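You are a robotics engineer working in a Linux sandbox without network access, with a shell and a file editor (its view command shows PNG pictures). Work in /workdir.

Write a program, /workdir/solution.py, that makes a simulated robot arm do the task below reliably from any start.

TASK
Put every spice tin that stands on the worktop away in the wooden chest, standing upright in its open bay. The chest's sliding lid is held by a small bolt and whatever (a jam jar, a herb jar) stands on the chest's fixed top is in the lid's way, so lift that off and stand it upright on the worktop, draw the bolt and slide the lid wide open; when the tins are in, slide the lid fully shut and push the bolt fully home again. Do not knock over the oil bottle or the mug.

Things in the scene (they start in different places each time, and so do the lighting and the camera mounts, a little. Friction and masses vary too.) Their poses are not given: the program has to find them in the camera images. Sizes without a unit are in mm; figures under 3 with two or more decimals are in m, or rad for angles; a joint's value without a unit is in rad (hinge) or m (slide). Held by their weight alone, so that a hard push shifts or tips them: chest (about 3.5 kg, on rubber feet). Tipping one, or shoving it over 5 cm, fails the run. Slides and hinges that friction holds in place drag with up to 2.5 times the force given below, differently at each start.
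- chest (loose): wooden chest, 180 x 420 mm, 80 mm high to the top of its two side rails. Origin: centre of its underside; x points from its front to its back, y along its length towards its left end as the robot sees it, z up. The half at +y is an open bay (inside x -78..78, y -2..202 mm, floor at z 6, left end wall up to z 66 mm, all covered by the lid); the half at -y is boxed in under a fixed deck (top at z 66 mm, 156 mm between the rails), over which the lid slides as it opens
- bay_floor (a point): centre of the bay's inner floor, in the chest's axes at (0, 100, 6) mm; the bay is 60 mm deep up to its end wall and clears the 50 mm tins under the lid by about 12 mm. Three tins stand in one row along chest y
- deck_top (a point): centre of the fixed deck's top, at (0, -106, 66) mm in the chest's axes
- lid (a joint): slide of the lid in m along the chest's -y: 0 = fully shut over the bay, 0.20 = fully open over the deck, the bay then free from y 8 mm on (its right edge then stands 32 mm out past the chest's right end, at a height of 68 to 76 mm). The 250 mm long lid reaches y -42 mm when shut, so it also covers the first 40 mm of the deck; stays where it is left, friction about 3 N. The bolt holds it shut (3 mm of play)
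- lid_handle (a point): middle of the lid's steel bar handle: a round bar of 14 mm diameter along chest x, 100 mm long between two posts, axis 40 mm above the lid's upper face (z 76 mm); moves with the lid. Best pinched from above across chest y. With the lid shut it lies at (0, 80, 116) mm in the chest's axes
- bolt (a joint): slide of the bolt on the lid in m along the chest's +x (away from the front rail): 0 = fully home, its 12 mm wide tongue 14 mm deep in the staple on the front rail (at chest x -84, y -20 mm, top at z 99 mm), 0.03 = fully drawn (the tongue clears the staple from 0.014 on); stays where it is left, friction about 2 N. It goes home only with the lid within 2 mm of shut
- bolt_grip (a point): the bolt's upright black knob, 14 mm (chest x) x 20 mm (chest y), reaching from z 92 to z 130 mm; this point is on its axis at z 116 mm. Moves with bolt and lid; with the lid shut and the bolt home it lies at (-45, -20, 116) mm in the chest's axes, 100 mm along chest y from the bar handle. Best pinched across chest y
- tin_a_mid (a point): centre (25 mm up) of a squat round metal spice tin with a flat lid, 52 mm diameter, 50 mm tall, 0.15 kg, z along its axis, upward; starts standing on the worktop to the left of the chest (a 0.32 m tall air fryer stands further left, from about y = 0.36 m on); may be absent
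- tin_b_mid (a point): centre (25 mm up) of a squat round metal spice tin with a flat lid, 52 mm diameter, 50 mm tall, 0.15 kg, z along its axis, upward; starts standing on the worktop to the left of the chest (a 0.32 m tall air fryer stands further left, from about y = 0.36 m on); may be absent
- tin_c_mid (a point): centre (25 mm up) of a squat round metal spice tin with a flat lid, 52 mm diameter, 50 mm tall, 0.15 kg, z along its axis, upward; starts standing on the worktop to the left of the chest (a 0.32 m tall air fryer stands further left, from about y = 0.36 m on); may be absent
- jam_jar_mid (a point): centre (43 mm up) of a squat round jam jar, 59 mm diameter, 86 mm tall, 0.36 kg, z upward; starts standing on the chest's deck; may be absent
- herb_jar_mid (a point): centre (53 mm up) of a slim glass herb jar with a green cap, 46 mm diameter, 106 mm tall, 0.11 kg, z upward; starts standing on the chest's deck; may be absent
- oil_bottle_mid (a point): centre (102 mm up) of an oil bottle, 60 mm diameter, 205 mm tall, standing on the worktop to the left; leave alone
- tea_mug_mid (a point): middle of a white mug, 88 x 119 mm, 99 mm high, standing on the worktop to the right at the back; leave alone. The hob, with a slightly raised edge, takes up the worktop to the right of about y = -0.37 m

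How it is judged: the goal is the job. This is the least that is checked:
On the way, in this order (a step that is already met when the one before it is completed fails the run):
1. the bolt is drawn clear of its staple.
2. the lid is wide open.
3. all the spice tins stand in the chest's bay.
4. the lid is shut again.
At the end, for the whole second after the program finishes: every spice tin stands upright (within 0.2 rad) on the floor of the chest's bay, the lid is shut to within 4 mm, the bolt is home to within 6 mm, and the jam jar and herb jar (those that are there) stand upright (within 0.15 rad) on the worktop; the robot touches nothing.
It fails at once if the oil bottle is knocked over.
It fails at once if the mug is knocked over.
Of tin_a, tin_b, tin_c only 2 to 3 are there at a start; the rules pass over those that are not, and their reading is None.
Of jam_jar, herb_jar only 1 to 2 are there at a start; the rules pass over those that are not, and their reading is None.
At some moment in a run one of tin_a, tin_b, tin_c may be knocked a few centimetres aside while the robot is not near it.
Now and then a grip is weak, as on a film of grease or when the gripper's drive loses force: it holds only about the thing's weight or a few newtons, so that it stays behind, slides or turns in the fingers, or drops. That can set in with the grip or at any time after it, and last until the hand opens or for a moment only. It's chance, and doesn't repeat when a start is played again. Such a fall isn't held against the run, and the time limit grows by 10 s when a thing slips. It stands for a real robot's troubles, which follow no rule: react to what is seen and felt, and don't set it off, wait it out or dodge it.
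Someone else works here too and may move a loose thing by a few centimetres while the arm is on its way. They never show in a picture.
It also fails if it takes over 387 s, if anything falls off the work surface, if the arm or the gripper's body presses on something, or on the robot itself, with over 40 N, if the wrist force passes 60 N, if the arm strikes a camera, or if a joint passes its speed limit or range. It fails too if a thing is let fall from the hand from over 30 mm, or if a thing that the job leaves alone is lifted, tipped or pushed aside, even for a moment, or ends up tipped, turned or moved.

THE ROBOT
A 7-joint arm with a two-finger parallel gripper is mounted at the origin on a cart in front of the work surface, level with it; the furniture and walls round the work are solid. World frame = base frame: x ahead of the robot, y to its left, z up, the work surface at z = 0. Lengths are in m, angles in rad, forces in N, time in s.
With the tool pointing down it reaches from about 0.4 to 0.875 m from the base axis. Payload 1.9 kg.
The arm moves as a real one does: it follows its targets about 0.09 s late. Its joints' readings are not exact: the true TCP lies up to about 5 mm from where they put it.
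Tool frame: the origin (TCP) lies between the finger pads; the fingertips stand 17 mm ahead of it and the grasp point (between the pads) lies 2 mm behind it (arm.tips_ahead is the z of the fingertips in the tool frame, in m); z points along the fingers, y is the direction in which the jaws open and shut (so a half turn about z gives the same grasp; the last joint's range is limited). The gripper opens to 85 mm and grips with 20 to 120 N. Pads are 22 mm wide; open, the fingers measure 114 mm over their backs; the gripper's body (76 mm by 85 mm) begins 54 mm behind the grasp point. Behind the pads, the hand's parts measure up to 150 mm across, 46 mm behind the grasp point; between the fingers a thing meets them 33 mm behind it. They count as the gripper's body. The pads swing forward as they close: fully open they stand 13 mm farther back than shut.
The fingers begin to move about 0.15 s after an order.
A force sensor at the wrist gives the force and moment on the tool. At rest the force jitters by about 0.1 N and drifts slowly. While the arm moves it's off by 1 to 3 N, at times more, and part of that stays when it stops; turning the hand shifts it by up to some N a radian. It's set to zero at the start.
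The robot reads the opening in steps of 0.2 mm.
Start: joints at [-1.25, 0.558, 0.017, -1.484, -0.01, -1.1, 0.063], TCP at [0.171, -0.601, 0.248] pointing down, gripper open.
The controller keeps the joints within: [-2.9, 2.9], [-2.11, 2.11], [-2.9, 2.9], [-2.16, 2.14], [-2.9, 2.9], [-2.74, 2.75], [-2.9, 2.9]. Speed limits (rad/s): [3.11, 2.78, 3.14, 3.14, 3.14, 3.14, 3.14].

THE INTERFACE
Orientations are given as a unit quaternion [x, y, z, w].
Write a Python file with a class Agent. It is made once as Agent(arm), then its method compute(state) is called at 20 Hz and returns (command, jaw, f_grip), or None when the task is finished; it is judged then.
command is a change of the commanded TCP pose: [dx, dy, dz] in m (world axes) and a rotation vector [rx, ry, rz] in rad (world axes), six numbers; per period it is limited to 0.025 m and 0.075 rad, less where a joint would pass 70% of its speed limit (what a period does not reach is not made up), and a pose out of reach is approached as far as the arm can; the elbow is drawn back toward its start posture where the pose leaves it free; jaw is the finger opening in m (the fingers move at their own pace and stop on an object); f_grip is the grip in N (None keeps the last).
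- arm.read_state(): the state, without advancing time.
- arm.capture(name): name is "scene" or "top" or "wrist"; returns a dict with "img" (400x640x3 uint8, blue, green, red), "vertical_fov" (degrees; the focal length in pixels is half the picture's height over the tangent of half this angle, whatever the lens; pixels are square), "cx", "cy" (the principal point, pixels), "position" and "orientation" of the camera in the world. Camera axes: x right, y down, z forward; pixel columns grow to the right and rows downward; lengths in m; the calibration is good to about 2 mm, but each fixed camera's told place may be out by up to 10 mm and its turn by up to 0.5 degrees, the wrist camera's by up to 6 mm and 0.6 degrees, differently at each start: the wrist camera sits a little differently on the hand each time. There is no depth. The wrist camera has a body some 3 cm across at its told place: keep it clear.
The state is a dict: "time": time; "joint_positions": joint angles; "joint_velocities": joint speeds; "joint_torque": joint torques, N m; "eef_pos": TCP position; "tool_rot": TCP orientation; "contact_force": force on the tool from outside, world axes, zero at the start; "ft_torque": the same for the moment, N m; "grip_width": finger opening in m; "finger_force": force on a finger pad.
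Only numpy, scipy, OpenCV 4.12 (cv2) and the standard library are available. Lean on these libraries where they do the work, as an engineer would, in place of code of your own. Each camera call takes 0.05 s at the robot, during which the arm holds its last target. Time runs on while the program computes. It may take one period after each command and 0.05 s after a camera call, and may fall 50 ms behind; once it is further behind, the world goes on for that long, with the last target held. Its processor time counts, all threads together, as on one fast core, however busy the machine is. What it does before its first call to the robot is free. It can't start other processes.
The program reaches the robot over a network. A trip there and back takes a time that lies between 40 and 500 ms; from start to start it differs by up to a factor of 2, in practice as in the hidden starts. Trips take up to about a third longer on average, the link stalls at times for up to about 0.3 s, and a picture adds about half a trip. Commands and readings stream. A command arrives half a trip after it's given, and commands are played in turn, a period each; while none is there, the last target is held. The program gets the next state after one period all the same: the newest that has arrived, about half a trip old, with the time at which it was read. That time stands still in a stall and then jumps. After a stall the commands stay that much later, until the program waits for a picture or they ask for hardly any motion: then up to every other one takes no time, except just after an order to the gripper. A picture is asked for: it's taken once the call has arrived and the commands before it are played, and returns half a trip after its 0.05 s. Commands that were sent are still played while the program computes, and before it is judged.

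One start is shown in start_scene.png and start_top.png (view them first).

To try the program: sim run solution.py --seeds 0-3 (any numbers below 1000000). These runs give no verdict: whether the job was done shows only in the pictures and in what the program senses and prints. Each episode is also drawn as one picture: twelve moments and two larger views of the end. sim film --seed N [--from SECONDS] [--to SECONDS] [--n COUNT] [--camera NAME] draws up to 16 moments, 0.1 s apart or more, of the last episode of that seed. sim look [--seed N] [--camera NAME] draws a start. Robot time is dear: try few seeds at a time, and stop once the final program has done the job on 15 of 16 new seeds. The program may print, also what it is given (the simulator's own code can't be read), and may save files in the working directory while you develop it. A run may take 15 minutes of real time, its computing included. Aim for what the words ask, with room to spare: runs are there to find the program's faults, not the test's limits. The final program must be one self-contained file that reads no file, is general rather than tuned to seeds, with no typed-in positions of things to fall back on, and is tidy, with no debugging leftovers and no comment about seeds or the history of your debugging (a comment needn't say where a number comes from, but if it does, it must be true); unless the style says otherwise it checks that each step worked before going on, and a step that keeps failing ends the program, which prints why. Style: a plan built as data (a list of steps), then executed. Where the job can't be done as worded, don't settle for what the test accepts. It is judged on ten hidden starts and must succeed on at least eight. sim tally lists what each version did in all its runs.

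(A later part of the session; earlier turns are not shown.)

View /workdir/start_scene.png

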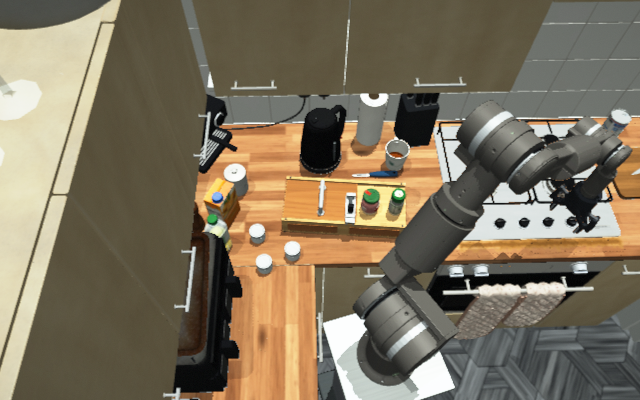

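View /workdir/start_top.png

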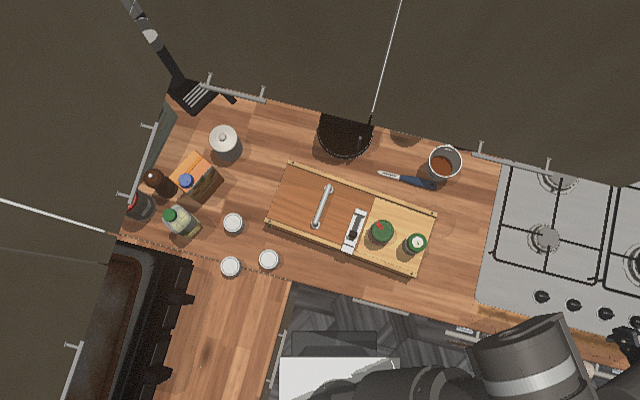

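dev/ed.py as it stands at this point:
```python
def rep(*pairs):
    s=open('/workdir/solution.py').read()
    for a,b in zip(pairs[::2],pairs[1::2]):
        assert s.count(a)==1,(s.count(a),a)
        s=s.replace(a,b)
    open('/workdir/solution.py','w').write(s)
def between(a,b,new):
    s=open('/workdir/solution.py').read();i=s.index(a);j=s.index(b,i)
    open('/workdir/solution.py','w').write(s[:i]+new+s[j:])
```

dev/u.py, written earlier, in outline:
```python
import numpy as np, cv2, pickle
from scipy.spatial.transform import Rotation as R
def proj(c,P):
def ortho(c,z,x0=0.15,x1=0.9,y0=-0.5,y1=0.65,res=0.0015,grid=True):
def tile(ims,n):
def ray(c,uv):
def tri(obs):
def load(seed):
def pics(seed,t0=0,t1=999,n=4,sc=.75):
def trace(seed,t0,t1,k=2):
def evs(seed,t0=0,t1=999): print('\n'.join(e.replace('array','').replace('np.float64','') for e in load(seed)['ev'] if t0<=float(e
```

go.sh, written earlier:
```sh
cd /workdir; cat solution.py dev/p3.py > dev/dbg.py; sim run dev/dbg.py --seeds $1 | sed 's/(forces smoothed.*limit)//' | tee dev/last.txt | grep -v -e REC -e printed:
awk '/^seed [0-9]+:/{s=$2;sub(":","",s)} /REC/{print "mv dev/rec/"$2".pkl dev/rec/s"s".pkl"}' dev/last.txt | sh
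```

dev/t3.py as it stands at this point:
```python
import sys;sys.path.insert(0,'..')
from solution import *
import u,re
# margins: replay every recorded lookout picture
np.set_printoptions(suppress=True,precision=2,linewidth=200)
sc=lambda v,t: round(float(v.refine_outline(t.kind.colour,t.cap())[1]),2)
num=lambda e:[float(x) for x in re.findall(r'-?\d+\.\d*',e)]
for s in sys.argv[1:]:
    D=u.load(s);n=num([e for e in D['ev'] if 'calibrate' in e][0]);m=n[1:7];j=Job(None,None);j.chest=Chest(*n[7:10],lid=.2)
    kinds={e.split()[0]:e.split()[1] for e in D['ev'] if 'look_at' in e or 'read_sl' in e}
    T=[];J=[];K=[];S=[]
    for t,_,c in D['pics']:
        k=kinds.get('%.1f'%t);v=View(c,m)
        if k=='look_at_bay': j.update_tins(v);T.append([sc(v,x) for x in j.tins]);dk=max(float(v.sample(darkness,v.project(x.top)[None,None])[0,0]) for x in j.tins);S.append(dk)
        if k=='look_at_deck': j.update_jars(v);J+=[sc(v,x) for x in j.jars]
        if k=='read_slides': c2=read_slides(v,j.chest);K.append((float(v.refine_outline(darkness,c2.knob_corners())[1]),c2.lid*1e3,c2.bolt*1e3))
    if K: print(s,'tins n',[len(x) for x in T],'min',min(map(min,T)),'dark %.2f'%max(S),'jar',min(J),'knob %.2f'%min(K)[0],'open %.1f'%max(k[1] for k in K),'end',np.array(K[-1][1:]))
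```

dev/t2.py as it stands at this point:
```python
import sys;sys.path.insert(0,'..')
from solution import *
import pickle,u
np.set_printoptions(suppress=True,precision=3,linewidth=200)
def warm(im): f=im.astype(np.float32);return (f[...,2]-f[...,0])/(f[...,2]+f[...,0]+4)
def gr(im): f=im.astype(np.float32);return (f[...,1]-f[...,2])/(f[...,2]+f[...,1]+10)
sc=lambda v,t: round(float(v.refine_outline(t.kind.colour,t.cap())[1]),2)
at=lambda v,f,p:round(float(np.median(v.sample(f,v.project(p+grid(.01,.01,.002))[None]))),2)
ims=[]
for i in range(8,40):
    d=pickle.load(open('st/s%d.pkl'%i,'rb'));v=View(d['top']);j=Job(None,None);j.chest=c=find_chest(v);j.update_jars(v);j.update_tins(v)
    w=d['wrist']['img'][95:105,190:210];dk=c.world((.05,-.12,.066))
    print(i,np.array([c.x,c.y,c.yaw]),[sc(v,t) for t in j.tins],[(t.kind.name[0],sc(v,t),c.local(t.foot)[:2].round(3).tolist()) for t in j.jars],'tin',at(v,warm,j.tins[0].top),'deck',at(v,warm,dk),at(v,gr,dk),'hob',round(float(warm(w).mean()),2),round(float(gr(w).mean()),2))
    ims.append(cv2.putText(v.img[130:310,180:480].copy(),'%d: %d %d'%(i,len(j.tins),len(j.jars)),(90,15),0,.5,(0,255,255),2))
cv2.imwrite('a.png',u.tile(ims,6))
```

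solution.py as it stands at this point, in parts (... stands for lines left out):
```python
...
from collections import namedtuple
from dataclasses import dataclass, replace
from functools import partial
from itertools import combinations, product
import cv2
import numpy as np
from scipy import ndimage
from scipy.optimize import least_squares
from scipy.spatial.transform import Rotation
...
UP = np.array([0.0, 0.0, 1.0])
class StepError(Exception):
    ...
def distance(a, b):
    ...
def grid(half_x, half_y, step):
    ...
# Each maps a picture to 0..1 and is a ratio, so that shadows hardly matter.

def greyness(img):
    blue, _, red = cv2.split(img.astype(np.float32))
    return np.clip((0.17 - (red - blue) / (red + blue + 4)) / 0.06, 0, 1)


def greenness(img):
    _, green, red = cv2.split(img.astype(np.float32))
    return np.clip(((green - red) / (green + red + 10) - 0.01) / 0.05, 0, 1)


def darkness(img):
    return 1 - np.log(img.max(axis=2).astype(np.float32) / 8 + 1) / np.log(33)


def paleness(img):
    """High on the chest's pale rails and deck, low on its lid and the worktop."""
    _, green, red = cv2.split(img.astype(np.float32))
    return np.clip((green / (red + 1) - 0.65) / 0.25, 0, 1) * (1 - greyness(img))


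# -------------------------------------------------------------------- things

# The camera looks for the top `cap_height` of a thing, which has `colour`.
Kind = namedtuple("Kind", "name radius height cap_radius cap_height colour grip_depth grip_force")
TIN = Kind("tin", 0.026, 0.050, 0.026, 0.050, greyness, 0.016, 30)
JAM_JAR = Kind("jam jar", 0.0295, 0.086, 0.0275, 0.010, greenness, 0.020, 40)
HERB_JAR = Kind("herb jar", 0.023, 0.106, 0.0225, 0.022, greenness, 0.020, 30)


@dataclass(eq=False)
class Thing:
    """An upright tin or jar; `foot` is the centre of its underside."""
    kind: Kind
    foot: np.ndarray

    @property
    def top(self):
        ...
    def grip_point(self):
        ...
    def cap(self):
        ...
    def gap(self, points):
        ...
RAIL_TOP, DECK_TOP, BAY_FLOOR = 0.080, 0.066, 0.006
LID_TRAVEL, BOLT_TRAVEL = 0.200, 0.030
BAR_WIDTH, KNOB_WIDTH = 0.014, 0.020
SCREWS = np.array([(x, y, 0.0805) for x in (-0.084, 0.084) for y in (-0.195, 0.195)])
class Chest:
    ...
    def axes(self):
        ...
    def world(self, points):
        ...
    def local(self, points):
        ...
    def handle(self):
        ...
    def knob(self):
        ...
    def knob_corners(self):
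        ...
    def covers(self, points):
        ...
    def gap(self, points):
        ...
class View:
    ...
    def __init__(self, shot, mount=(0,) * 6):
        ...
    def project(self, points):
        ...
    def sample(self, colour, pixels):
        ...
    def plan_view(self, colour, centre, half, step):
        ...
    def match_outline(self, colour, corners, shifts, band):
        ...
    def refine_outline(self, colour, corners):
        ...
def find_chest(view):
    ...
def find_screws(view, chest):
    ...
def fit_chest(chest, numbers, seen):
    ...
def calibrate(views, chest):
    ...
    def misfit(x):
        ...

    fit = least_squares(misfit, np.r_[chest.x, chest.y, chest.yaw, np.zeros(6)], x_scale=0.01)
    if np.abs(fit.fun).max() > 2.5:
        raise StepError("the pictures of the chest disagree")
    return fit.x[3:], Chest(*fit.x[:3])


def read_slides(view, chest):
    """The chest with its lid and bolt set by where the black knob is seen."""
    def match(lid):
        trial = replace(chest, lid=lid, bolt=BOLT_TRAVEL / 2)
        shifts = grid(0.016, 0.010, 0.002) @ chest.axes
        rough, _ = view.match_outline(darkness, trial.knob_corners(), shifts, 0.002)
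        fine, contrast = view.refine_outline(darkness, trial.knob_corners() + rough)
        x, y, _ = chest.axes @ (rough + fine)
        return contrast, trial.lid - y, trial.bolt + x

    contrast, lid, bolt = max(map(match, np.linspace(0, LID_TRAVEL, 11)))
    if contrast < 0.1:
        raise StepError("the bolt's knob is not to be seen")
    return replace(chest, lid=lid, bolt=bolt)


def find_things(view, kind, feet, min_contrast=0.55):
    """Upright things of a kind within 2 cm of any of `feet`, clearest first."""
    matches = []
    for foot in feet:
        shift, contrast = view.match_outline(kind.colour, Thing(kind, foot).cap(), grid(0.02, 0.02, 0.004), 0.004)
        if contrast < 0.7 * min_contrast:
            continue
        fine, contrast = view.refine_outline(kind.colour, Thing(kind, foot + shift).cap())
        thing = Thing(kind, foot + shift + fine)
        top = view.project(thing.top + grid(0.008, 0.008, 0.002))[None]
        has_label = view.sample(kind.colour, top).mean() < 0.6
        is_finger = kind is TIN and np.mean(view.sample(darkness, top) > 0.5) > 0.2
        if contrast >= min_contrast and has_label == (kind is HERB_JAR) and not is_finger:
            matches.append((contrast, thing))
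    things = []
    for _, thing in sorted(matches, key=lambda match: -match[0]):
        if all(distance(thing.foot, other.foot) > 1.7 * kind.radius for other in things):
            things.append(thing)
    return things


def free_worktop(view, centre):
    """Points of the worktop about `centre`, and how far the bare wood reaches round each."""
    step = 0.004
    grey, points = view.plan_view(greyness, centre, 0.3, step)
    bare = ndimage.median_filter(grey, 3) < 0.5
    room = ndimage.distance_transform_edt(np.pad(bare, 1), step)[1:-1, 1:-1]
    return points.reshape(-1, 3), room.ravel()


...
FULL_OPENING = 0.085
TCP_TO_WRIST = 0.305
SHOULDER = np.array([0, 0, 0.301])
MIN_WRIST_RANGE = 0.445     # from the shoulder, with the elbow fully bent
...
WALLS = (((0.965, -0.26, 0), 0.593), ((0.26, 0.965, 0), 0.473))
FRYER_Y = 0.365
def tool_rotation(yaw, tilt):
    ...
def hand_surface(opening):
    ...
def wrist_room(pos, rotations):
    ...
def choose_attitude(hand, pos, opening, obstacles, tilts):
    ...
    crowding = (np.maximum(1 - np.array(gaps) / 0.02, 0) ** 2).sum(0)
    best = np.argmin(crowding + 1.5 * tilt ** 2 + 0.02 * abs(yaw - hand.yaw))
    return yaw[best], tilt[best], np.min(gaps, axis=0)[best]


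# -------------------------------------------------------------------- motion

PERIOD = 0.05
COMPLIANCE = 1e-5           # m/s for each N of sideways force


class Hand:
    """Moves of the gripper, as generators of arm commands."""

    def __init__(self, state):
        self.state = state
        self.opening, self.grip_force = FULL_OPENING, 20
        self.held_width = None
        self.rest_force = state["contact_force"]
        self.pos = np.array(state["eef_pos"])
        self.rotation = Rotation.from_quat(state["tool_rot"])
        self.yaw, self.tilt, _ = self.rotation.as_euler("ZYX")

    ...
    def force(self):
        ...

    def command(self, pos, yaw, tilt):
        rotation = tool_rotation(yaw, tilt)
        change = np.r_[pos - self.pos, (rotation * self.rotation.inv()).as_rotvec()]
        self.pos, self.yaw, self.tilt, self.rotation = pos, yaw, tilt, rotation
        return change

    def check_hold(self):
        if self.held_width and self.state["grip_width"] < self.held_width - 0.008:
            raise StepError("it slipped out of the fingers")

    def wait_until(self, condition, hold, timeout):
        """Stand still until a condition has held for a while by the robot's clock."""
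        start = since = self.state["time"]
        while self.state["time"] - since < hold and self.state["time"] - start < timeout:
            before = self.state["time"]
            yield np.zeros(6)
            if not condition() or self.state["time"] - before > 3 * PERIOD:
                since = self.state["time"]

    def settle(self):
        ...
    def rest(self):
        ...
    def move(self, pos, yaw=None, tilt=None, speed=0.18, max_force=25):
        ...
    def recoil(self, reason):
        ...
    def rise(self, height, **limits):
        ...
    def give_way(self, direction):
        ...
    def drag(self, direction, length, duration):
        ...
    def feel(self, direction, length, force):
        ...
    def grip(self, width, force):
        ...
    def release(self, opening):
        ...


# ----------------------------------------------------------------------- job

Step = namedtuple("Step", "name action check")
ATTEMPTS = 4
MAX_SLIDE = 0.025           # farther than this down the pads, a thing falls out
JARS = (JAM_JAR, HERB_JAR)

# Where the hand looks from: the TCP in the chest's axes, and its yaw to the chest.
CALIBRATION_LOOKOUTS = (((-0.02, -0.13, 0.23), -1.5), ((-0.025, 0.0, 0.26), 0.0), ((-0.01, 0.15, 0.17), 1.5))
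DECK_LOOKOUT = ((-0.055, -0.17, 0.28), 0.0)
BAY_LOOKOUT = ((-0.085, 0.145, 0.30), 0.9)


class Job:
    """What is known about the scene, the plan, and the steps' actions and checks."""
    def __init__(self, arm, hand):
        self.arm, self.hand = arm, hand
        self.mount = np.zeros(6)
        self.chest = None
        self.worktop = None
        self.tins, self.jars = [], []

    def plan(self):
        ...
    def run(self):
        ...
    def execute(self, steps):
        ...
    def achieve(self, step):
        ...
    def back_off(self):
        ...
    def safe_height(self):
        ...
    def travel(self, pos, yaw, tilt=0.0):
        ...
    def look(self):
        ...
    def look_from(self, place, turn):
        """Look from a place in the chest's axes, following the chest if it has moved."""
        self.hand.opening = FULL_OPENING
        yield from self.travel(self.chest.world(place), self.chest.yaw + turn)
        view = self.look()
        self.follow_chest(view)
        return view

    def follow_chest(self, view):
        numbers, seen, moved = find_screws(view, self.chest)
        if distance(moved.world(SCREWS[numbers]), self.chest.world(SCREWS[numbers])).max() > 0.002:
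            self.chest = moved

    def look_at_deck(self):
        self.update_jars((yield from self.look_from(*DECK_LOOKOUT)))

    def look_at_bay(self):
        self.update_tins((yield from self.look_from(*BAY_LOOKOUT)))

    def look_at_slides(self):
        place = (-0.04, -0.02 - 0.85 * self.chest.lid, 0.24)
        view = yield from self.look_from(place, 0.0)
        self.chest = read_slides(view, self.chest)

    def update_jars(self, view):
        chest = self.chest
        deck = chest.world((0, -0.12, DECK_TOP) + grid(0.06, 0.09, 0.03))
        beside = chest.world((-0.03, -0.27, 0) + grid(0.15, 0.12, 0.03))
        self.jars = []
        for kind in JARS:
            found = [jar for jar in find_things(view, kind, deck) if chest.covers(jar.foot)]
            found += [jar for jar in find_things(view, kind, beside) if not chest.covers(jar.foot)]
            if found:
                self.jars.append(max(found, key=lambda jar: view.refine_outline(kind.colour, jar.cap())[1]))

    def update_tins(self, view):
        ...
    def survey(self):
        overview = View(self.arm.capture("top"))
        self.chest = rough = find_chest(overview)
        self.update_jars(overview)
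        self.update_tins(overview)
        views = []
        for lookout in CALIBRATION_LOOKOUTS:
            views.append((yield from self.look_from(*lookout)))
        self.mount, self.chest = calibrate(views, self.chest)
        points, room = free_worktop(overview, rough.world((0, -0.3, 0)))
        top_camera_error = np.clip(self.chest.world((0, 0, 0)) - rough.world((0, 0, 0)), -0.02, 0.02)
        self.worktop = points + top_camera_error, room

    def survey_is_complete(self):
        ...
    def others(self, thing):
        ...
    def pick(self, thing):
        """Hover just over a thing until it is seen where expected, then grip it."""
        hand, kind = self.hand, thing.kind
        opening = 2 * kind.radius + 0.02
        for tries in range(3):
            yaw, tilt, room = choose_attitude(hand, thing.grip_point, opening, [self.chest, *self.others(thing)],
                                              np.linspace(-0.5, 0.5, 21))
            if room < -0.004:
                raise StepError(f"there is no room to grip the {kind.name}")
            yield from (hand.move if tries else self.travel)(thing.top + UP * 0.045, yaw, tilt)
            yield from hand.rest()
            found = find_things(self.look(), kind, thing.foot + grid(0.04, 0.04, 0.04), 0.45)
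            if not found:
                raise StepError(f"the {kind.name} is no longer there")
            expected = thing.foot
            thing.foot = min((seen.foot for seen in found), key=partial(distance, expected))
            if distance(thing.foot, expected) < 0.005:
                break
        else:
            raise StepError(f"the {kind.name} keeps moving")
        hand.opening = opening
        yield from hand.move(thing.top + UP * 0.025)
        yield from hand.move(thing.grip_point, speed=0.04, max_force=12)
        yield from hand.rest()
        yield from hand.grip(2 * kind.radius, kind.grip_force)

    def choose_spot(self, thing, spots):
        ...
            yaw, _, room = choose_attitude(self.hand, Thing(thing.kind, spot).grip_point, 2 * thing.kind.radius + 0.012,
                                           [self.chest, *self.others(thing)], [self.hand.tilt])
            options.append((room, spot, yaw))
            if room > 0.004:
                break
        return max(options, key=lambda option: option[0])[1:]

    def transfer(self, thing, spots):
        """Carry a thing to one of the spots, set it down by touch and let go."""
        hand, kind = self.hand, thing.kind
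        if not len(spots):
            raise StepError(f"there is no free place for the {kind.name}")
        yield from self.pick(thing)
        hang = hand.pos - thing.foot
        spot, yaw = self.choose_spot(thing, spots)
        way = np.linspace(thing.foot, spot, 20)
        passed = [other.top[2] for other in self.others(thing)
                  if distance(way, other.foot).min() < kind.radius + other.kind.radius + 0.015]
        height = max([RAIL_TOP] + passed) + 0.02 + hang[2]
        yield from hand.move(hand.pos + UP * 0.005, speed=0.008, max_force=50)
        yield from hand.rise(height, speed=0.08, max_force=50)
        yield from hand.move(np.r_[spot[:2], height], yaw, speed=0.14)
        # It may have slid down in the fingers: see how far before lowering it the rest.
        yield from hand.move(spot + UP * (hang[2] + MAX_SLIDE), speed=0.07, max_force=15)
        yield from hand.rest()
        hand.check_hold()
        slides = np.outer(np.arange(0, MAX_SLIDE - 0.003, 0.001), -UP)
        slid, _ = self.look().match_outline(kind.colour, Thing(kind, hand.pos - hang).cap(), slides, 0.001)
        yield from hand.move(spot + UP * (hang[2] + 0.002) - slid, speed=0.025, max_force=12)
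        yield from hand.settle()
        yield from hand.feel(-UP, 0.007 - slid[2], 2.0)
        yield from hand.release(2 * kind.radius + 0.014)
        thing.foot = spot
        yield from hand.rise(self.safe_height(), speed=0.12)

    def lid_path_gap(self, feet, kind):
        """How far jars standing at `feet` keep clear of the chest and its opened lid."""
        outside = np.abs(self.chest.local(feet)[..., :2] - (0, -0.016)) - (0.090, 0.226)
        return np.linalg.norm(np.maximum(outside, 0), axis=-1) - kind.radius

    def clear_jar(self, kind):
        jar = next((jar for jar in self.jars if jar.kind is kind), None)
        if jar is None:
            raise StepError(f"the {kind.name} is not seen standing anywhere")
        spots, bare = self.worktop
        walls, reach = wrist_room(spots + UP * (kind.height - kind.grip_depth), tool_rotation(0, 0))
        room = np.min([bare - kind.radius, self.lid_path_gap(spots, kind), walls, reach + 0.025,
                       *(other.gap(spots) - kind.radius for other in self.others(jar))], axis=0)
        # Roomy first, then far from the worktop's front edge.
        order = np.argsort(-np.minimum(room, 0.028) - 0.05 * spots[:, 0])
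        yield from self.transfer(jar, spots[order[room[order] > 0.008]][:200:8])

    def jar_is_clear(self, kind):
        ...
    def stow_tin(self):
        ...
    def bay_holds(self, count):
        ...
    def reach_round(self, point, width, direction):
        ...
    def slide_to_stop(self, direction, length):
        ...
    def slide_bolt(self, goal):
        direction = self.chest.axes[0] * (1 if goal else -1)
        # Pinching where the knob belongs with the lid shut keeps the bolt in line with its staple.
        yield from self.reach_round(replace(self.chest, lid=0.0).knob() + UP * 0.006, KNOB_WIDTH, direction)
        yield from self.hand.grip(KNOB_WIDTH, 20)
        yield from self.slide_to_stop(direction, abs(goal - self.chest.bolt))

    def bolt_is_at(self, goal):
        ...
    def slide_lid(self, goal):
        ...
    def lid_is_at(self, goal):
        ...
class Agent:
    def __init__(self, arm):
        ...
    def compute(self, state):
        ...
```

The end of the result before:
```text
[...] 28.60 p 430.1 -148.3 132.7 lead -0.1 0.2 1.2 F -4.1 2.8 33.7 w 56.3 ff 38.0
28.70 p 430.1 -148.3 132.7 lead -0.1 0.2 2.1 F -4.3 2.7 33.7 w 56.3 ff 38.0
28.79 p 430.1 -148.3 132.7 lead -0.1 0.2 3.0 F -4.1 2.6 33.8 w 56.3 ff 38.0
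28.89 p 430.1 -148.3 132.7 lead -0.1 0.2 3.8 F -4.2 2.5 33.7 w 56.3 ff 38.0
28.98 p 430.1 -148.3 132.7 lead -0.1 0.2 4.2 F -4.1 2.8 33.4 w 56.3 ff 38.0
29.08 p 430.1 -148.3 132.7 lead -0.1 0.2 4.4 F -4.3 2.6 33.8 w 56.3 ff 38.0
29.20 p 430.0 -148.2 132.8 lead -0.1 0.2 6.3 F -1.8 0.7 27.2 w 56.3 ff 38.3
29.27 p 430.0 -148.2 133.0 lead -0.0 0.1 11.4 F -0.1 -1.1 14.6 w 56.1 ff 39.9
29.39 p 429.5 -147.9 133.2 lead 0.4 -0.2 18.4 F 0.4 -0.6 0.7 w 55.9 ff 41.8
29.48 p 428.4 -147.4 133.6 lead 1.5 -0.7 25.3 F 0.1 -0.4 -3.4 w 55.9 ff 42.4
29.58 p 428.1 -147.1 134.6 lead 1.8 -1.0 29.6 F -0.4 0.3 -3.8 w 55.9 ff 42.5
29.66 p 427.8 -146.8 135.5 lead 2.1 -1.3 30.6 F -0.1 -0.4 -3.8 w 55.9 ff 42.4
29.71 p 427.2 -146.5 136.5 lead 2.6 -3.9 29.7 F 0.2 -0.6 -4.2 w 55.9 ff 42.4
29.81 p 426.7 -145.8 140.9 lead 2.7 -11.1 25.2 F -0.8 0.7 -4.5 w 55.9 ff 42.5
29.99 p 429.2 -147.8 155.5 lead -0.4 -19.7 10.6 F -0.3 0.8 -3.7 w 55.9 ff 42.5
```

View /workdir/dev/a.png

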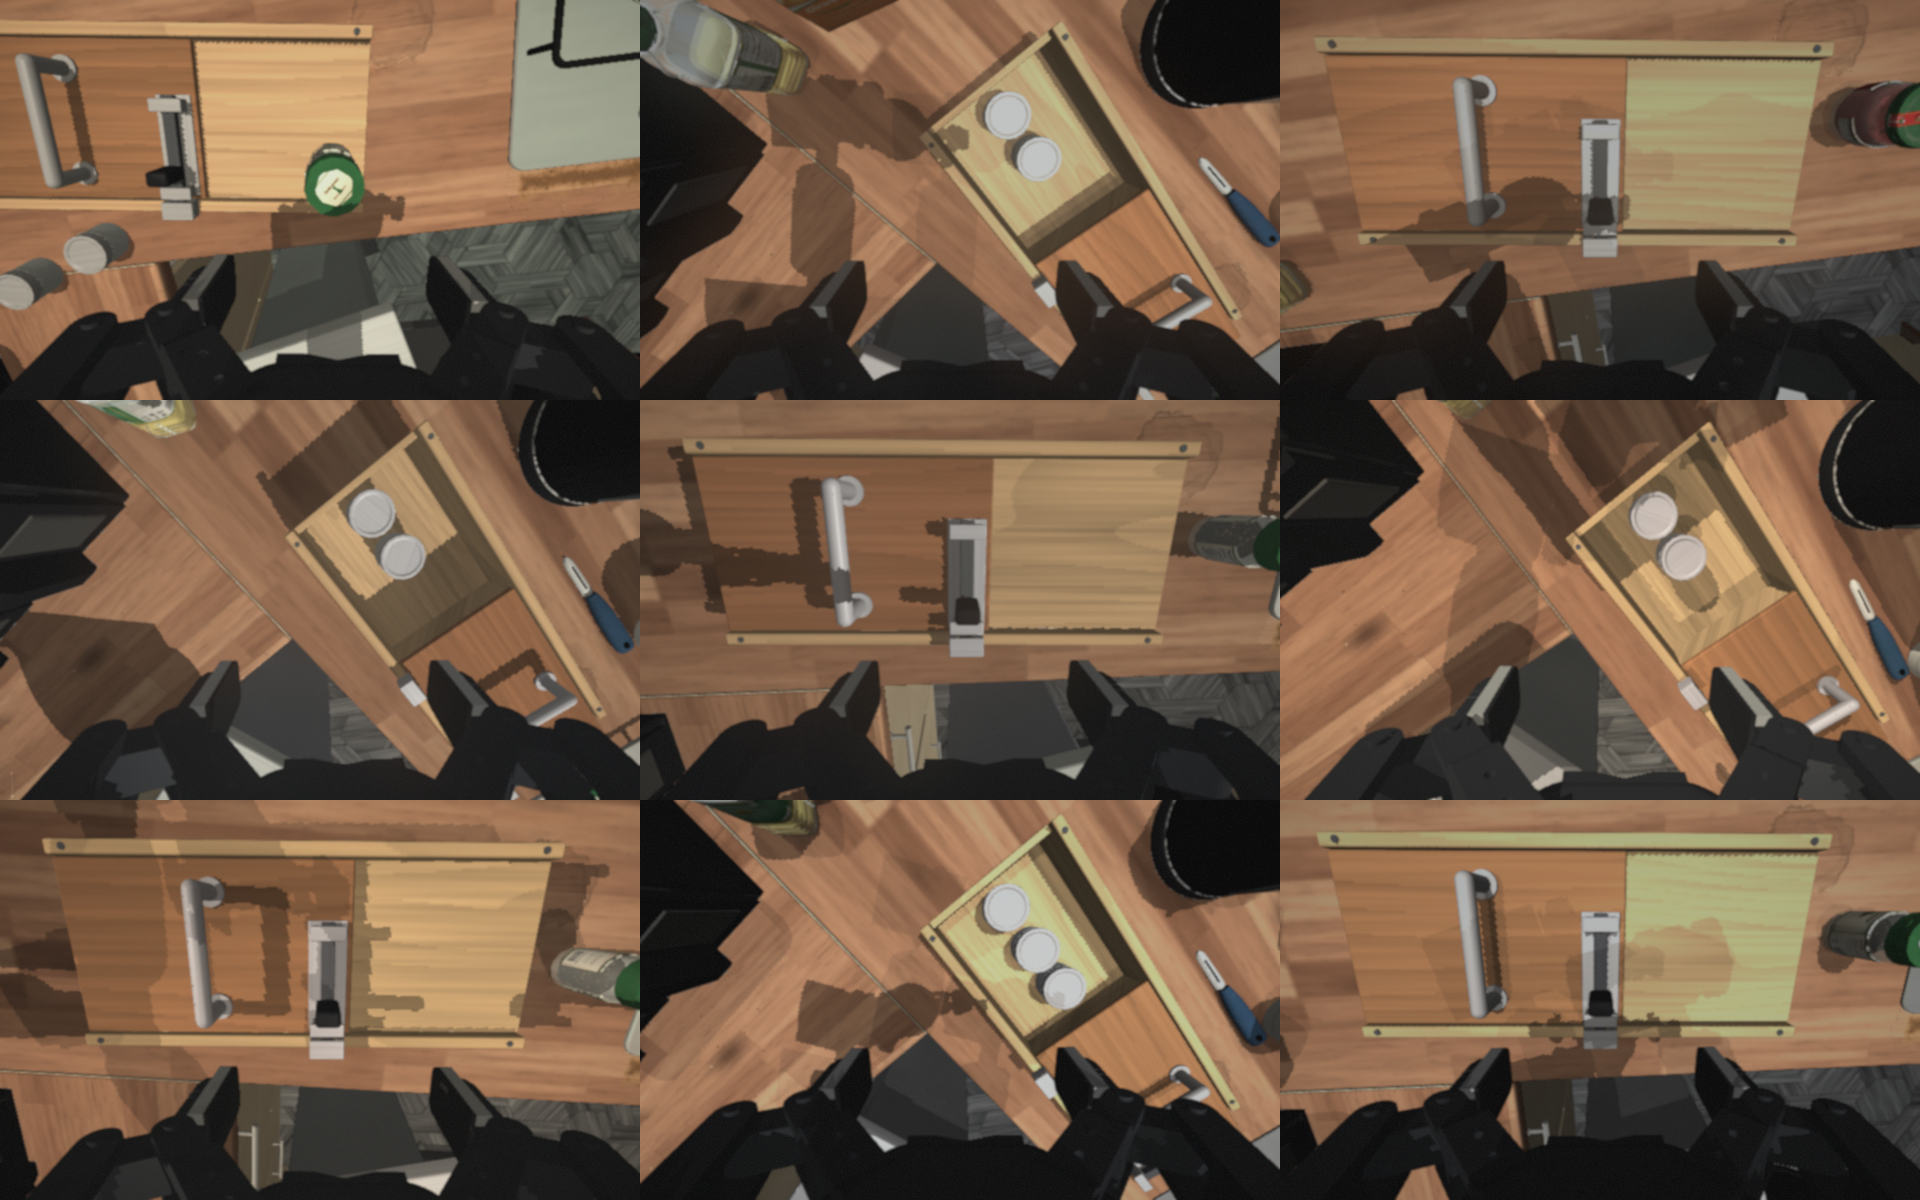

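```bash
cd /workdir/dev; python3 - <<'E'
from ed import *
rep(" grip_depth grip_force\")"," grip_depth\")","0.016, 30)","0.016)","0.020, 40)","0.020)","0.020, 30)","0.020)",
"kind.grip_force)","CARRYING_GRIP)","grip(KNOB_WIDTH, 20)","grip(KNOB_WIDTH, LIGHT_GRIP)","FULL_OPENING, 20","FULL_OPENING, LIGHT_GRIP",
"PERIOD = 0.05\n","PERIOD = 0.05\nLIGHT_GRIP, CARRYING_GRIP = 20, 30\n",
"((-0.02, -0.13, 0.23), -1.5)","((-0.03, -0.15, 0.23), -1.5)",
"lid=lid, bolt=bolt)","lid=np.clip(lid, 0, LID_TRAVEL), bolt=np.clip(bolt, 0, BOLT_TRAVEL))")
between("    def check_hold","    def wait_until",'''    @property
    def holding(self):
        return self.held_width is not None and self.state["grip_width"] > self.held_width - 0.008

    def check_hold(self):
        if self.held_width is not None and not self.holding:
            raise StepError("it slipped out of the fingers")

''')
between("    def follow_chest","    def look_at_deck",'''    def follow_chest(self, view):
        """Update the chest's pose from its screws, unless something hides them."""
        try:
            numbers, seen, moved = find_screws(view, self.chest)
        except StepError:
            return
        shifts = seen - self.chest.world(SCREWS[numbers])
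        if len(numbers) > 2 or distance(*shifts) < 0.003:
            self.chest = moved

''')
between("    def transfer(self","    def lid_path_gap",'''    def transfer(self, thing, spots):
        """Move a thing to one of the spots; if the way is blocked, put it back."""
        if not len(spots):
            raise StepError(f"there is no free place for the {thing.kind.name}")
        yield from self.pick(thing)
        origin = thing.foot, self.hand.yaw
        hang = self.hand.pos - thing.foot
        try:
            yield from self.carry(thing, hang, *self.choose_spot(thing, spots))
        except StepError:
            yield from self.hand.settle()
            if self.hand.holding:
                yield from self.carry(thing, hang, *origin)
            raise

    def carry(self, thing, hang, spot, yaw):
        """Carry the held thing, whose foot is `hang` under the TCP, low over
        what is in the way; set it down by touch and let go."""
        hand, kind = self.hand, thing.kind
        way = np.linspace(hand.pos, spot, 20)
        passed = [other.top[2] for other in self.others(thing)
                  if distance(way, other.foot).min() < kind.radius + other.kind.radius + 0.015]
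        height = max([RAIL_TOP] + passed) + 0.02 + hang[2]
        yield from hand.move(hand.pos + UP * 0.005, speed=0.008, max_force=50)
        yield from hand.rise(height, speed=0.08, max_force=50)
        yield from hand.move(np.r_[spot[:2], height], yaw, speed=0.14)
        # Pause where the fingertips would still clear the thing had it just dropped,
        # and see how far it has slid down in them.
        yield from hand.move(spot + UP * (kind.height + self.arm.tips_ahead + 0.003), speed=0.07, max_force=15)
        yield from hand.rest()
        slides = np.outer(np.arange(0, MAX_SLIDE, 0.001), -UP)
        slid, _ = self.look().match_outline(kind.colour, Thing(kind, hand.pos - hang).cap(), slides, 0.001)
        hand.grip_force = LIGHT_GRIP
        yield from hand.move(spot + UP * (hang[2] + 0.002) - slid, speed=0.035, max_force=15)
        yield from hand.settle()
        yield from hand.feel(-UP, 0.007 - slid[2], 2.0)
        yield from hand.release(2 * kind.radius + 0.014)
        thing.foot = spot
        yield from hand.rise(self.safe_height(), speed=0.12)

''')
E
cat > inj.py <<'E'

# ---- development fault injection: lose the held thing at a chosen part of the carry
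CNT=[0];FAULT=[None];MV=[0]
_carry=Job.carry;_move=Hand.move
def carry(s,*a):
    CNT[0]+=1;MV[0]=0;s.hand.inj=PLAN.get(CNT[0])
    try: yield from _carry(s,*a)
    finally: s.hand.inj=None
def move(s,*a,**k):
    MV[0]+=1;me=MV[0]
    for i,c in enumerate(_move(s,*a,**k)):
        j=getattr(s,'inj',None)
        if j and j[0]==me and j[1]==i: FAULT[0]=[j[2],s.held_width+.006];print('INJECT',j)
        yield c
Job.carry=carry;Hand.move=move
PLAN={1:(1,0,32),2:(4,2,5),4:(3,3,5),6:(4,4,5)}
_A2=Agent
class Agent(_A2):
    def compute(s,st):
        r=super().compute(st)
        if r and FAULT[0] and FAULT[0][0]>0:
            FAULT[0][0]-=1;r=(r[0],FAULT[0][1],r[2])
        return r
E
sed 's#dev/p3.py#dev/p3.py dev/inj.py#' go.sh > goi.sh; time sh goi.sh 17,9,14
```

```text
seed 17: ran (44.48 s, 1.14 s of it while the program computed)
  peaks : {'wrist_N': 47.49, 'joint_speed': 0.27}; upsets: ['tin_b knocked at 34.7 s']
    27.8 INJECT (1, 0, 32)
    32.3 stand the herb jar out of the lid's way: it slipped out of the fingers
    37.0 stand the herb jar out of the lid's way: the camera shows it is not done
    37.0 stand the herb jar out of the lid's way: the herb jar is not seen standing anywhere
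    38.9 stand the herb jar out of the lid's way: the camera shows it is not done
    38.9 stand the herb jar out of the lid's way: the herb jar is not seen standing anywhere
    40.6 stand the herb jar out of the lid's way: the camera shows it is not done
    40.6 stand the herb jar out of the lid's way: the herb jar is not seen standing anywhere
    42.2 stand the herb jar out of the lid's way: the camera shows it is not done
    42.2 stopping: could not stand the herb jar out of the lid's way in 4 attempts
seed 9: stopped at 28.83 s: the force at the wrist passed 60 N (28.83 s, 0.78 s of it while the program computed)
  peaks : {'wrist_N': 60.41, 'joint_speed': 0.27}
    26.4 INJECT (1, 0, 32)
seed 14: ran (31.47 s, 1.05 s of it while the program computed)
  peaks : {'wrist_N': 0.75, 'joint_speed': 0.26}
    21.0 stand the jam jar out of the lid's way: the jam jar is not seen standing anywhere
    23.8 stand the jam jar out of the lid's way: the camera shows it is not done
    23.8 stand the jam jar out of the lid's way: the jam jar is not seen standing anywhere
    25.6 stand the jam jar out of the lid's way: the camera shows it is not done
    25.6 stand the jam jar out of the lid's way: the jam jar is not seen standing anywhere
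    27.3 stand the jam jar out of the lid's way: the camera shows it is not done
    27.3 stand the jam jar out of the lid's way: the jam jar is not seen standing anywhere
    29.2 stand the jam jar out of the lid's way: the camera shows it is not done
    29.2 stopping: could not stand the jam jar out of the lid's way in 4 attempts
seed 9 drawn, picture: /workdir/pics/film_61_9.png
seed 14 drawn, picture: /workdir/pics/film_61_14.png
seed 17 drawn, picture: /workdir/pics/film_61_17.png
3 run

real	0m46.129s
user	0m0.036s
sys	0m0.029s
```

```bash
cd /workdir/dev; python3 -c "
from u import *
trace(17,28.5,32.5,3);trace(9,27.5,29,3)
ims=[load(17)['pics'][-1][2]['img']]+[load(14)['pics'][k][2]['img'] for k in (1,-1)]
im=ims[-1];print([im[r-2:r+3,328:333].mean((0,1)).round().tolist() for r in range(110,200,10)])
cv2.imwrite('a.png',tile(ims,3))"; cd ..; sim film --seed 9 --from 27.4 --to 28.9 --n 8 --camera wrist
```

View /workdir/dev/a.png

```text
28.52 p 401.7 -155.6 152.3 lead 0.0 0.1 4.6 F -0.3 -0.2 -0.2 w 50.5 ff 0.0
28.68 p 401.7 -155.6 152.3 lead 0.0 0.1 5.2 F 0.2 0.1 -0.2 w 50.5 ff 0.0
28.78 p 400.6 -155.0 152.7 lead 1.1 -0.5 11.7 F -0.0 -0.3 -0.6 w 50.5 ff 0.0
28.99 p 399.8 -154.3 155.1 lead 1.9 -1.2 20.3 F 0.1 0.1 0.0 w 50.5 ff 0.0
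29.14 p 399.6 -154.1 155.8 lead 2.2 -1.4 28.3 F 0.1 0.0 -0.2 w 50.5 ff 0.0
29.27 p 400.2 -154.2 157.2 lead 1.7 -1.9 28.9 F 0.4 0.2 -0.7 w 50.5 ff 0.0
29.29 p 400.3 -154.4 157.8 lead 2.8 -10.3 28.3 F -0.4 0.8 -0.7 w 50.5 ff 0.0
29.55 p 401.6 -155.3 175.6 lead 4.0 -26.9 10.4 F -0.1 0.5 0.2 w 50.5 ff 0.0
29.73 p 402.5 -155.5 183.7 lead 6.5 -50.5 2.4 F 0.2 -0.1 0.2 w 50.5 ff 0.0
29.87 p 401.7 -155.2 185.2 lead 11.2 -77.3 0.8 F -0.3 -0.2 0.5 w 50.5 ff 0.0
30.01 p 402.7 -156.1 186.9 lead 13.8 -101.6 -0.8 F -0.5 0.2 -0.8 w 50.5 ff 0.0
30.18 p 405.4 -170.1 189.3 lead 14.0 -107.7 -3.3 F 0.1 1.7 1.1 w 46.0 ff 0.0
30.34 p 409.4 -195.5 191.3 lead 9.7 -80.2 -5.1 F 0.2 6.0 41.1 w 22.5 ff 20.2
30.47 p 410.8 -219.2 191.7 lead 8.3 -56.5 -5.5 F -1.6 -1.8 18.0 w 3.5 ff 8.1
30.60 p 411.8 -241.5 189.2 lead 7.3 -34.2 -3.0 F -0.2 -0.6 0.7 w 0.0 ff 0.0
30.77 p 415.8 -268.8 188.4 lead 3.3 -6.9 -2.2 F 1.6 0.4 0.2 w 0.0 ff 0.0
30.92 p 417.9 -279.5 187.2 lead 1.3 3.8 -1.0 F -0.9 -0.2 -1.3 w 0.0 ff 0.0
31.07 p 420.6 -277.0 186.4 lead -1.4 1.2 -0.3 F 0.5 -0.2 -0.5 w 0.0 ff 0.0
31.23 p 421.5 -276.8 186.6 lead -2.4 1.1 -0.4 F -0.4 0.2 -0.2 w 0.0 ff 0.0
31.38 p 421.0 -276.7 187.3 lead -1.9 0.9 -1.2 F -0.6 0.3 -0.5 w 0.0 ff 0.0
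31.53 p 419.5 -275.9 186.9 lead -0.4 0.2 -0.8 F -0.4 0.1 0.4 w 0.0 ff 0.0
31.66 p 419.0 -275.7 186.7 lead 0.2 -0.1 -0.6 F -0.1 -0.1 0.0 w 0.0 ff 0.0
31.83 p 419.0 -275.8 186.6 lead 0.1 0.0 -0.4 F -0.1 0.0 0.0 w 0.0 ff 0.0
31.93 p 419.1 -275.8 186.6 lead 0.1 0.0 -0.4 F -0.1 -0.1 -0.1 w 0.0 ff 0.0
32.12 p 419.1 -275.8 186.5 lead 0.0 0.1 -0.4 F -0.3 -0.2 -0.2 w 0.0 ff 0.0
32.27 p 419.1 -275.8 186.5 lead -0.0 0.1 -0.4 F -0.2 -0.1 -0.1 w 0.0 ff 0.0
32.42 p 419.2 -275.9 186.5 lead -0.0 0.1 -0.4 F -0.3 -0.1 -0.2 w 0.0 ff 0.0
27.56 p 422.8 -162.1 135.2 lead 1.6 -0.8 16.4 F 0.1 -0.0 0.0 w 62.7 ff 0.0
27.71 p 422.5 -161.8 136.1 lead 1.9 -1.1 25.7 F 0.3 0.3 -0.2 w 62.7 ff 0.0
27.86 p 421.9 -161.2 138.5 lead 2.5 -1.7 27.6 F -0.4 0.0 -1.2 w 62.7 ff 0.0
28.00 p 423.2 -162.7 148.4 lead 0.8 -5.3 17.7 F -0.2 -0.5 -0.3 w 62.7 ff 0.0
28.15 p 424.3 -163.0 160.6 lead -1.3 -19.4 5.5 F 0.3 -0.2 -0.1 w 62.7 ff 0.0
28.30 p 424.8 -163.0 167.0 lead -3.5 -41.2 -0.9 F 0.4 0.2 0.0 w 62.7 ff 0.0
28.44 p 425.1 -163.9 167.7 lead -5.7 -66.4 -1.6 F 0.3 0.5 0.4 w 62.7 ff 0.0
28.57 p 424.6 -173.5 169.1 lead -7.2 -83.5 -3.0 F 1.1 0.7 -1.6 w 62.2 ff 0.0
[[65.0, 86.0, 105.0], [61.0, 87.0, 75.0], [79.0, 110.0, 89.0], [47.0, 64.0, 62.0], [47.0, 64.0, 62.0], [54.0, 76.0, 68.0], [46.0, 64.0, 63.0], [79.0, 109.0, 91.0], [105.0, 145.0, 174.0]]
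picture: /workdir/pics/part_0_9.png
```

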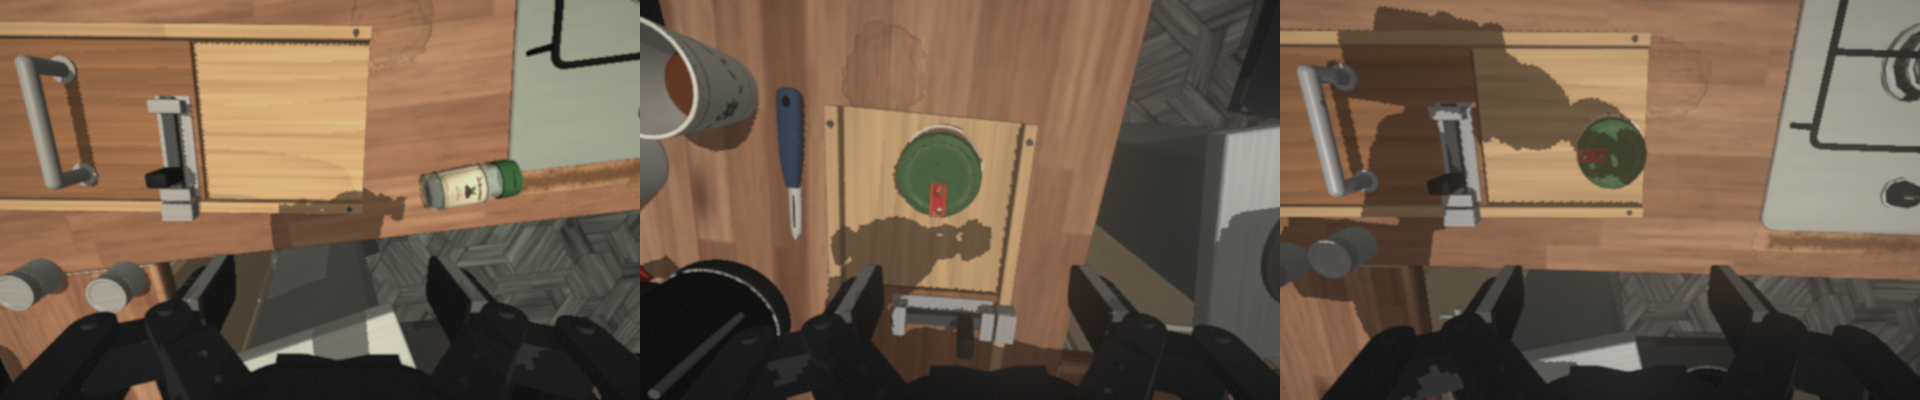

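```bash
cd /workdir/dev; python3 - <<'E'
from ed import *
between("def greenness","def darkness",'''def greenness(img):
    """Green in warm or cold light; overexposed wood, which turns greenish, is too bright to count."""
    blue, green, red = cv2.split(np.log(img.astype(np.float32) + 2))
    return np.clip((green - 0.75 * red - 0.25 * blue - 0.03) / 0.06, 0, 1) * (img[..., 2] < 140)


''')
between("def find_things","def free_worktop",'''def find_things(view, kind, feet, min_score=0.5):
    """Upright things of a kind within 2 cm of any of `feet`, clearest first."""
    matches = []
    for foot in feet:
        shift, contrast = view.match_outline(kind.colour, Thing(kind, foot).cap(), grid(0.02, 0.02, 0.004), 0.004)
        if contrast < 0.7 * min_score:
            continue
        fine, contrast = view.refine_outline(kind.colour, Thing(kind, foot + shift).cap())
        thing = Thing(kind, foot + shift + fine, contrast)
        middle = view.project(thing.top + grid(0.008, 0.008, 0.002))[None]
        has_label = view.sample(kind.colour, middle).mean() < 0.6
        is_finger = kind is TIN and np.mean(view.sample(darkness, middle) > 0.45) > 0.2
        if has_label != (kind is HERB_JAR) or is_finger:
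            thing.score -= 0.35
        if thing.score >= min_score:
            matches.append(thing)
    things = []
    for thing in sorted(matches, key=lambda match: -match.score):
        if all(distance(thing.foot, other.foot) > 1.7 * kind.radius for other in things):
            things.append(thing)
    return things


''')
rep("    foot: np.ndarray\n","    foot: np.ndarray\n    score: float = 0.0      # how clearly it was seen, 0..1\n",
"def update_jars(self, view):","def update_jars(self, view, min_score=0.5):","for kind in JARS:","for kind in self.jar_kinds:",
"find_things(view, kind, deck)","find_things(view, kind, deck, min_score)","find_things(view, kind, beside)","find_things(view, kind, beside, min_score)",
"view.refine_outline(kind.colour, jar.cap())[1]","jar.score","JARS = (JAM_JAR, HERB_JAR)\n","",
"        self.tins, self.jars = [], []\n","        self.tins, self.jars = [], []\n        self.jar_kinds = [JAM_JAR, HERB_JAR]\n",
"        self.update_jars(overview)\n","        self.update_jars(overview, min_score=0.7)\n        self.jar_kinds = [jar.kind for jar in self.jars] or self.jar_kinds\n",
"grid(0.04, 0.04, 0.04), 0.45)","grid(0.04, 0.04, 0.04), 0.4)")
between("    def transfer(self","    def lid_path_gap",'''    def transfer(self, thing, spots):
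        """Move a thing to one of the spots. If it hangs badly or the way is blocked, put it back."""
        hand = self.hand
        if not len(spots):
            raise StepError(f"there is no free place for the {thing.kind.name}")
        yield from self.pick(thing)
        origin, origin_yaw = thing.foot, hand.yaw
        spot, yaw = self.choose_spot(thing, spots)
        height = self.carrying_height(thing, spot)
        try:
            yield from self.lift(height)
            if (yield from self.measure_slide(thing.kind)) > 0.010:
                raise StepError("it slid down in the fingers")
            yield from self.set_down(thing, spot, yaw)
        except StepError:
            yield from hand.settle()
            if hand.holding:
                yield from self.lift(height)
                yield from self.set_down(thing, origin, origin_yaw)
            raise

    def fingertips_over(self, thing):
        """The TCP's place with the shut fingertips just clear of a thing's top."""
        return thing.top + UP * (self.arm.tips_ahead + 0.005)

    def carrying_height(self, thing, spot):
        """The lowest TCP height that takes a thing safely over what is on its way."""
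        way = np.linspace(thing.foot, spot, 20)
        passed = [other.top[2] for other in self.others(thing)
                  if distance(way, other.foot).min() < thing.kind.radius + other.kind.radius + 0.015]
        over_obstacles = Thing(thing.kind, UP * (max([RAIL_TOP] + passed) + 0.02)).grip_point
        return max(over_obstacles[2], self.fingertips_over(thing)[2])

    def lift(self, height):
        """Start slowly: closing the fingers has pressed the thing down."""
        yield from self.hand.move(self.hand.pos + UP * 0.005, speed=0.008, max_force=50)
        yield from self.hand.rise(height, speed=0.08, max_force=50)

    def measure_slide(self, kind):
        """See how far the held thing has slid down in the fingers."""
        yield from self.hand.rest()
        self.hand.check_hold()
        held = Thing(kind, self.hand.pos - UP * (kind.height - kind.grip_depth))
        slides = np.outer(np.arange(0, MAX_SLIDE, 0.001), -UP)
        slide, contrast = self.look().match_outline(kind.colour, held.cap(), slides, 0.001)
        return -slide[2]

    def set_down(self, thing, spot, yaw):
        """Carry the lifted thing to a spot, lower it until it is felt to stand, and let go."""
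        hand, placed = self.hand, Thing(thing.kind, spot)
        yield from hand.move(np.r_[spot[:2], hand.pos[2]], yaw, speed=0.14)
        # News of a drop comes late, so pause where the fingers could not strike the fallen thing.
        yield from hand.move(self.fingertips_over(placed), speed=0.07, max_force=15)
        slide = yield from self.measure_slide(thing.kind)
        hand.grip_force = LIGHT_GRIP
        yield from hand.move(placed.grip_point + UP * (slide + 0.002), speed=0.035, max_force=15)
        yield from hand.settle()
        yield from hand.feel(-UP, slide + 0.007, 2.0)
        yield from hand.release(2 * thing.kind.radius + 0.014)
        thing.foot = spot
        yield from hand.rise(self.safe_height(), speed=0.12)

''')
E
cat > t4.py <<'E'
import sys;sys.path.insert(0,'..')
from solution import *
import u,re,pickle
np.set_printoptions(suppress=True,precision=2,linewidth=200)
num=lambda e:[float(x) for x in re.findall(r'-?\d+\.\d*',e)]
o=[]
for i in range(8,40):
    v=View(pickle.load(open('st/s%d.pkl'%i,'rb'))['top']);j=Job(None,None);j.chest=find_chest(v);j.update_jars(v,.3);o.append('%d:'%i+','.join('%s%.2f'%(x.kind.name[0],x.score) for x in j.jars))
print(*o)
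ims=[]
for s in sys.argv[1:]:
    D=u.load(s);L=D['log'];n=num([e for e in D['ev'] if 'calibrate' in e][0]);m=n[1:7];j=Job(None,None);j.chest=Chest(*n[7:10]);o=[];h=[]
    kinds={e.split()[0]:e.split()[1] for e in D['ev'] if 'look_at' in e or 'read_sl' in e}
    for t,_,c in D['pics'][4:]:
        l=L[np.argmin(abs(L[:,0]-t))];v=View(c,m)
        if l[10]<.07:
            k=TIN if abs(l[10]-.051)<.002 else JAM_JAR if l[10]>.053 else HERB_JAR
            cap=Thing(k,l[1:4]-UP*(k.height-k.grip_depth)).cap()
            a,b=v.match_outline(k.colour,cap,np.outer(np.arange(0,.025,.001),-UP),.001);h.append('%s%d/%.2f'%(k.name[0],-a[2]*1e3,b))
        elif l[2]<-.05 and kinds.get('%.1f'%t)!='read_slides':
            j.update_jars(v,.3);o.append(','.join('%s%.2f'%(x.kind.name[0],x.score) for x in j.jars))
    print(s,*o,'| held',*h)
E
python3 t4.py 1 2 3 4 5 9 14 15 17 20 22 23 24 25 31
```

```text
8:j0.92,h0.99 9:j0.93,h0.45 10:h0.98 11:j0.92,h1.00 12:h0.98 13:h1.00 14:j0.91 15:j0.91,h0.43 16:h0.99 17:h0.98 18:j0.91,h0.99 19:j0.92,h0.99 20:h0.99 21:j0.91,h0.98 22:j0.92,h0.99 23:h0.99 24:h0.99 25:h0.96 26:j0.92,h0.96 27:j0.91,h0.99 28:j0.92,h0.99 29:h0.99 30:j0.93 31:j0.91,h0.99 32:h0.97 33:j0.92 34:h0.97 35:h0.97 36:j0.91,h0.43 37:h0.98 38:j0.92 39:j0.90,h1.00
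1 j0.94,h1.00 j0.59,h1.00 j0.94,h0.75 j0.94,h0.75 j0.94,h0.56 j0.82,h0.82 | held h1/0.79 j7/0.35 t1/0.66 t1/0.29 t4/0.39
2 h1.00 j0.38,h1.00 h1.00 | held h0/0.63 t3/0.64 t3/0.64 t1/0.34
3 j0.94,h1.00 j0.94,h1.00 j0.94,h1.00 j0.93,h1.00 j0.92,h0.47 j0.92,h1.00 | held h1/0.74 j3/0.49 t1/0.57 t2/0.52
4 h1.00 j0.46,h1.00 h0.96 | held h3/0.40 t4/0.37 t0/0.30 t3/0.40
5 j0.92,h1.00 j0.94,h0.47 j0.92,h1.00 j0.92,h1.00 j0.46,h1.00 j0.92,h1.00 | held j3/0.53 h3/0.69 t4/0.33 t1/0.34 t4/0.55
9 j0.93 j0.91,h0.59 | held
14 j0.80 j0.81 j0.83 j0.82 j0.82 | held
15 j0.94 j0.95,h0.55 j0.92 j0.92 | held j2/0.68 t1/0.35 t3/0.52
17 h1.00 j0.37,h0.99 h0.34 h0.35 h0.34 h0.35 | held
20 j0.33,h1.00 j0.40,h1.00 h1.00 h1.00 | held h2/0.75 t4/0.55 t1/0.23
22 j0.94,h1.00 j0.94,h0.98 j0.92,h1.00 j0.92,h0.99 j0.85,h1.00 j0.92,h1.00 j0.92,h1.00 j0.92,h1.00 | held j2/0.61 h0/0.78 t4/0.61 t2/0.49 t2/0.64
23 j0.31,h1.00 j0.59,h1.00 j0.33,h1.00 j0.34,h1.00 | held h1/0.83 t4/0.40 t2/0.50
24 j0.35,h1.00 j0.38,h0.99 h1.00 h1.00 | held h3/0.63 t3/0.43 t2/0.32 t2/0.25
25 j0.31,h1.00 j0.47,h1.00 h1.00 h1.00 | held h0/0.87 t2/0.62 t4/0.68 t2/0.34
31 j0.94,h0.98 j0.90,h0.54 j0.92,h1.00 j0.92,h0.99 j0.33,h1.00 j0.92,h1.00 j0.92,h1.00 j0.93,h1.00 | held j1/0.54 h1/0.77 t2/0.30 t1/0.26
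```

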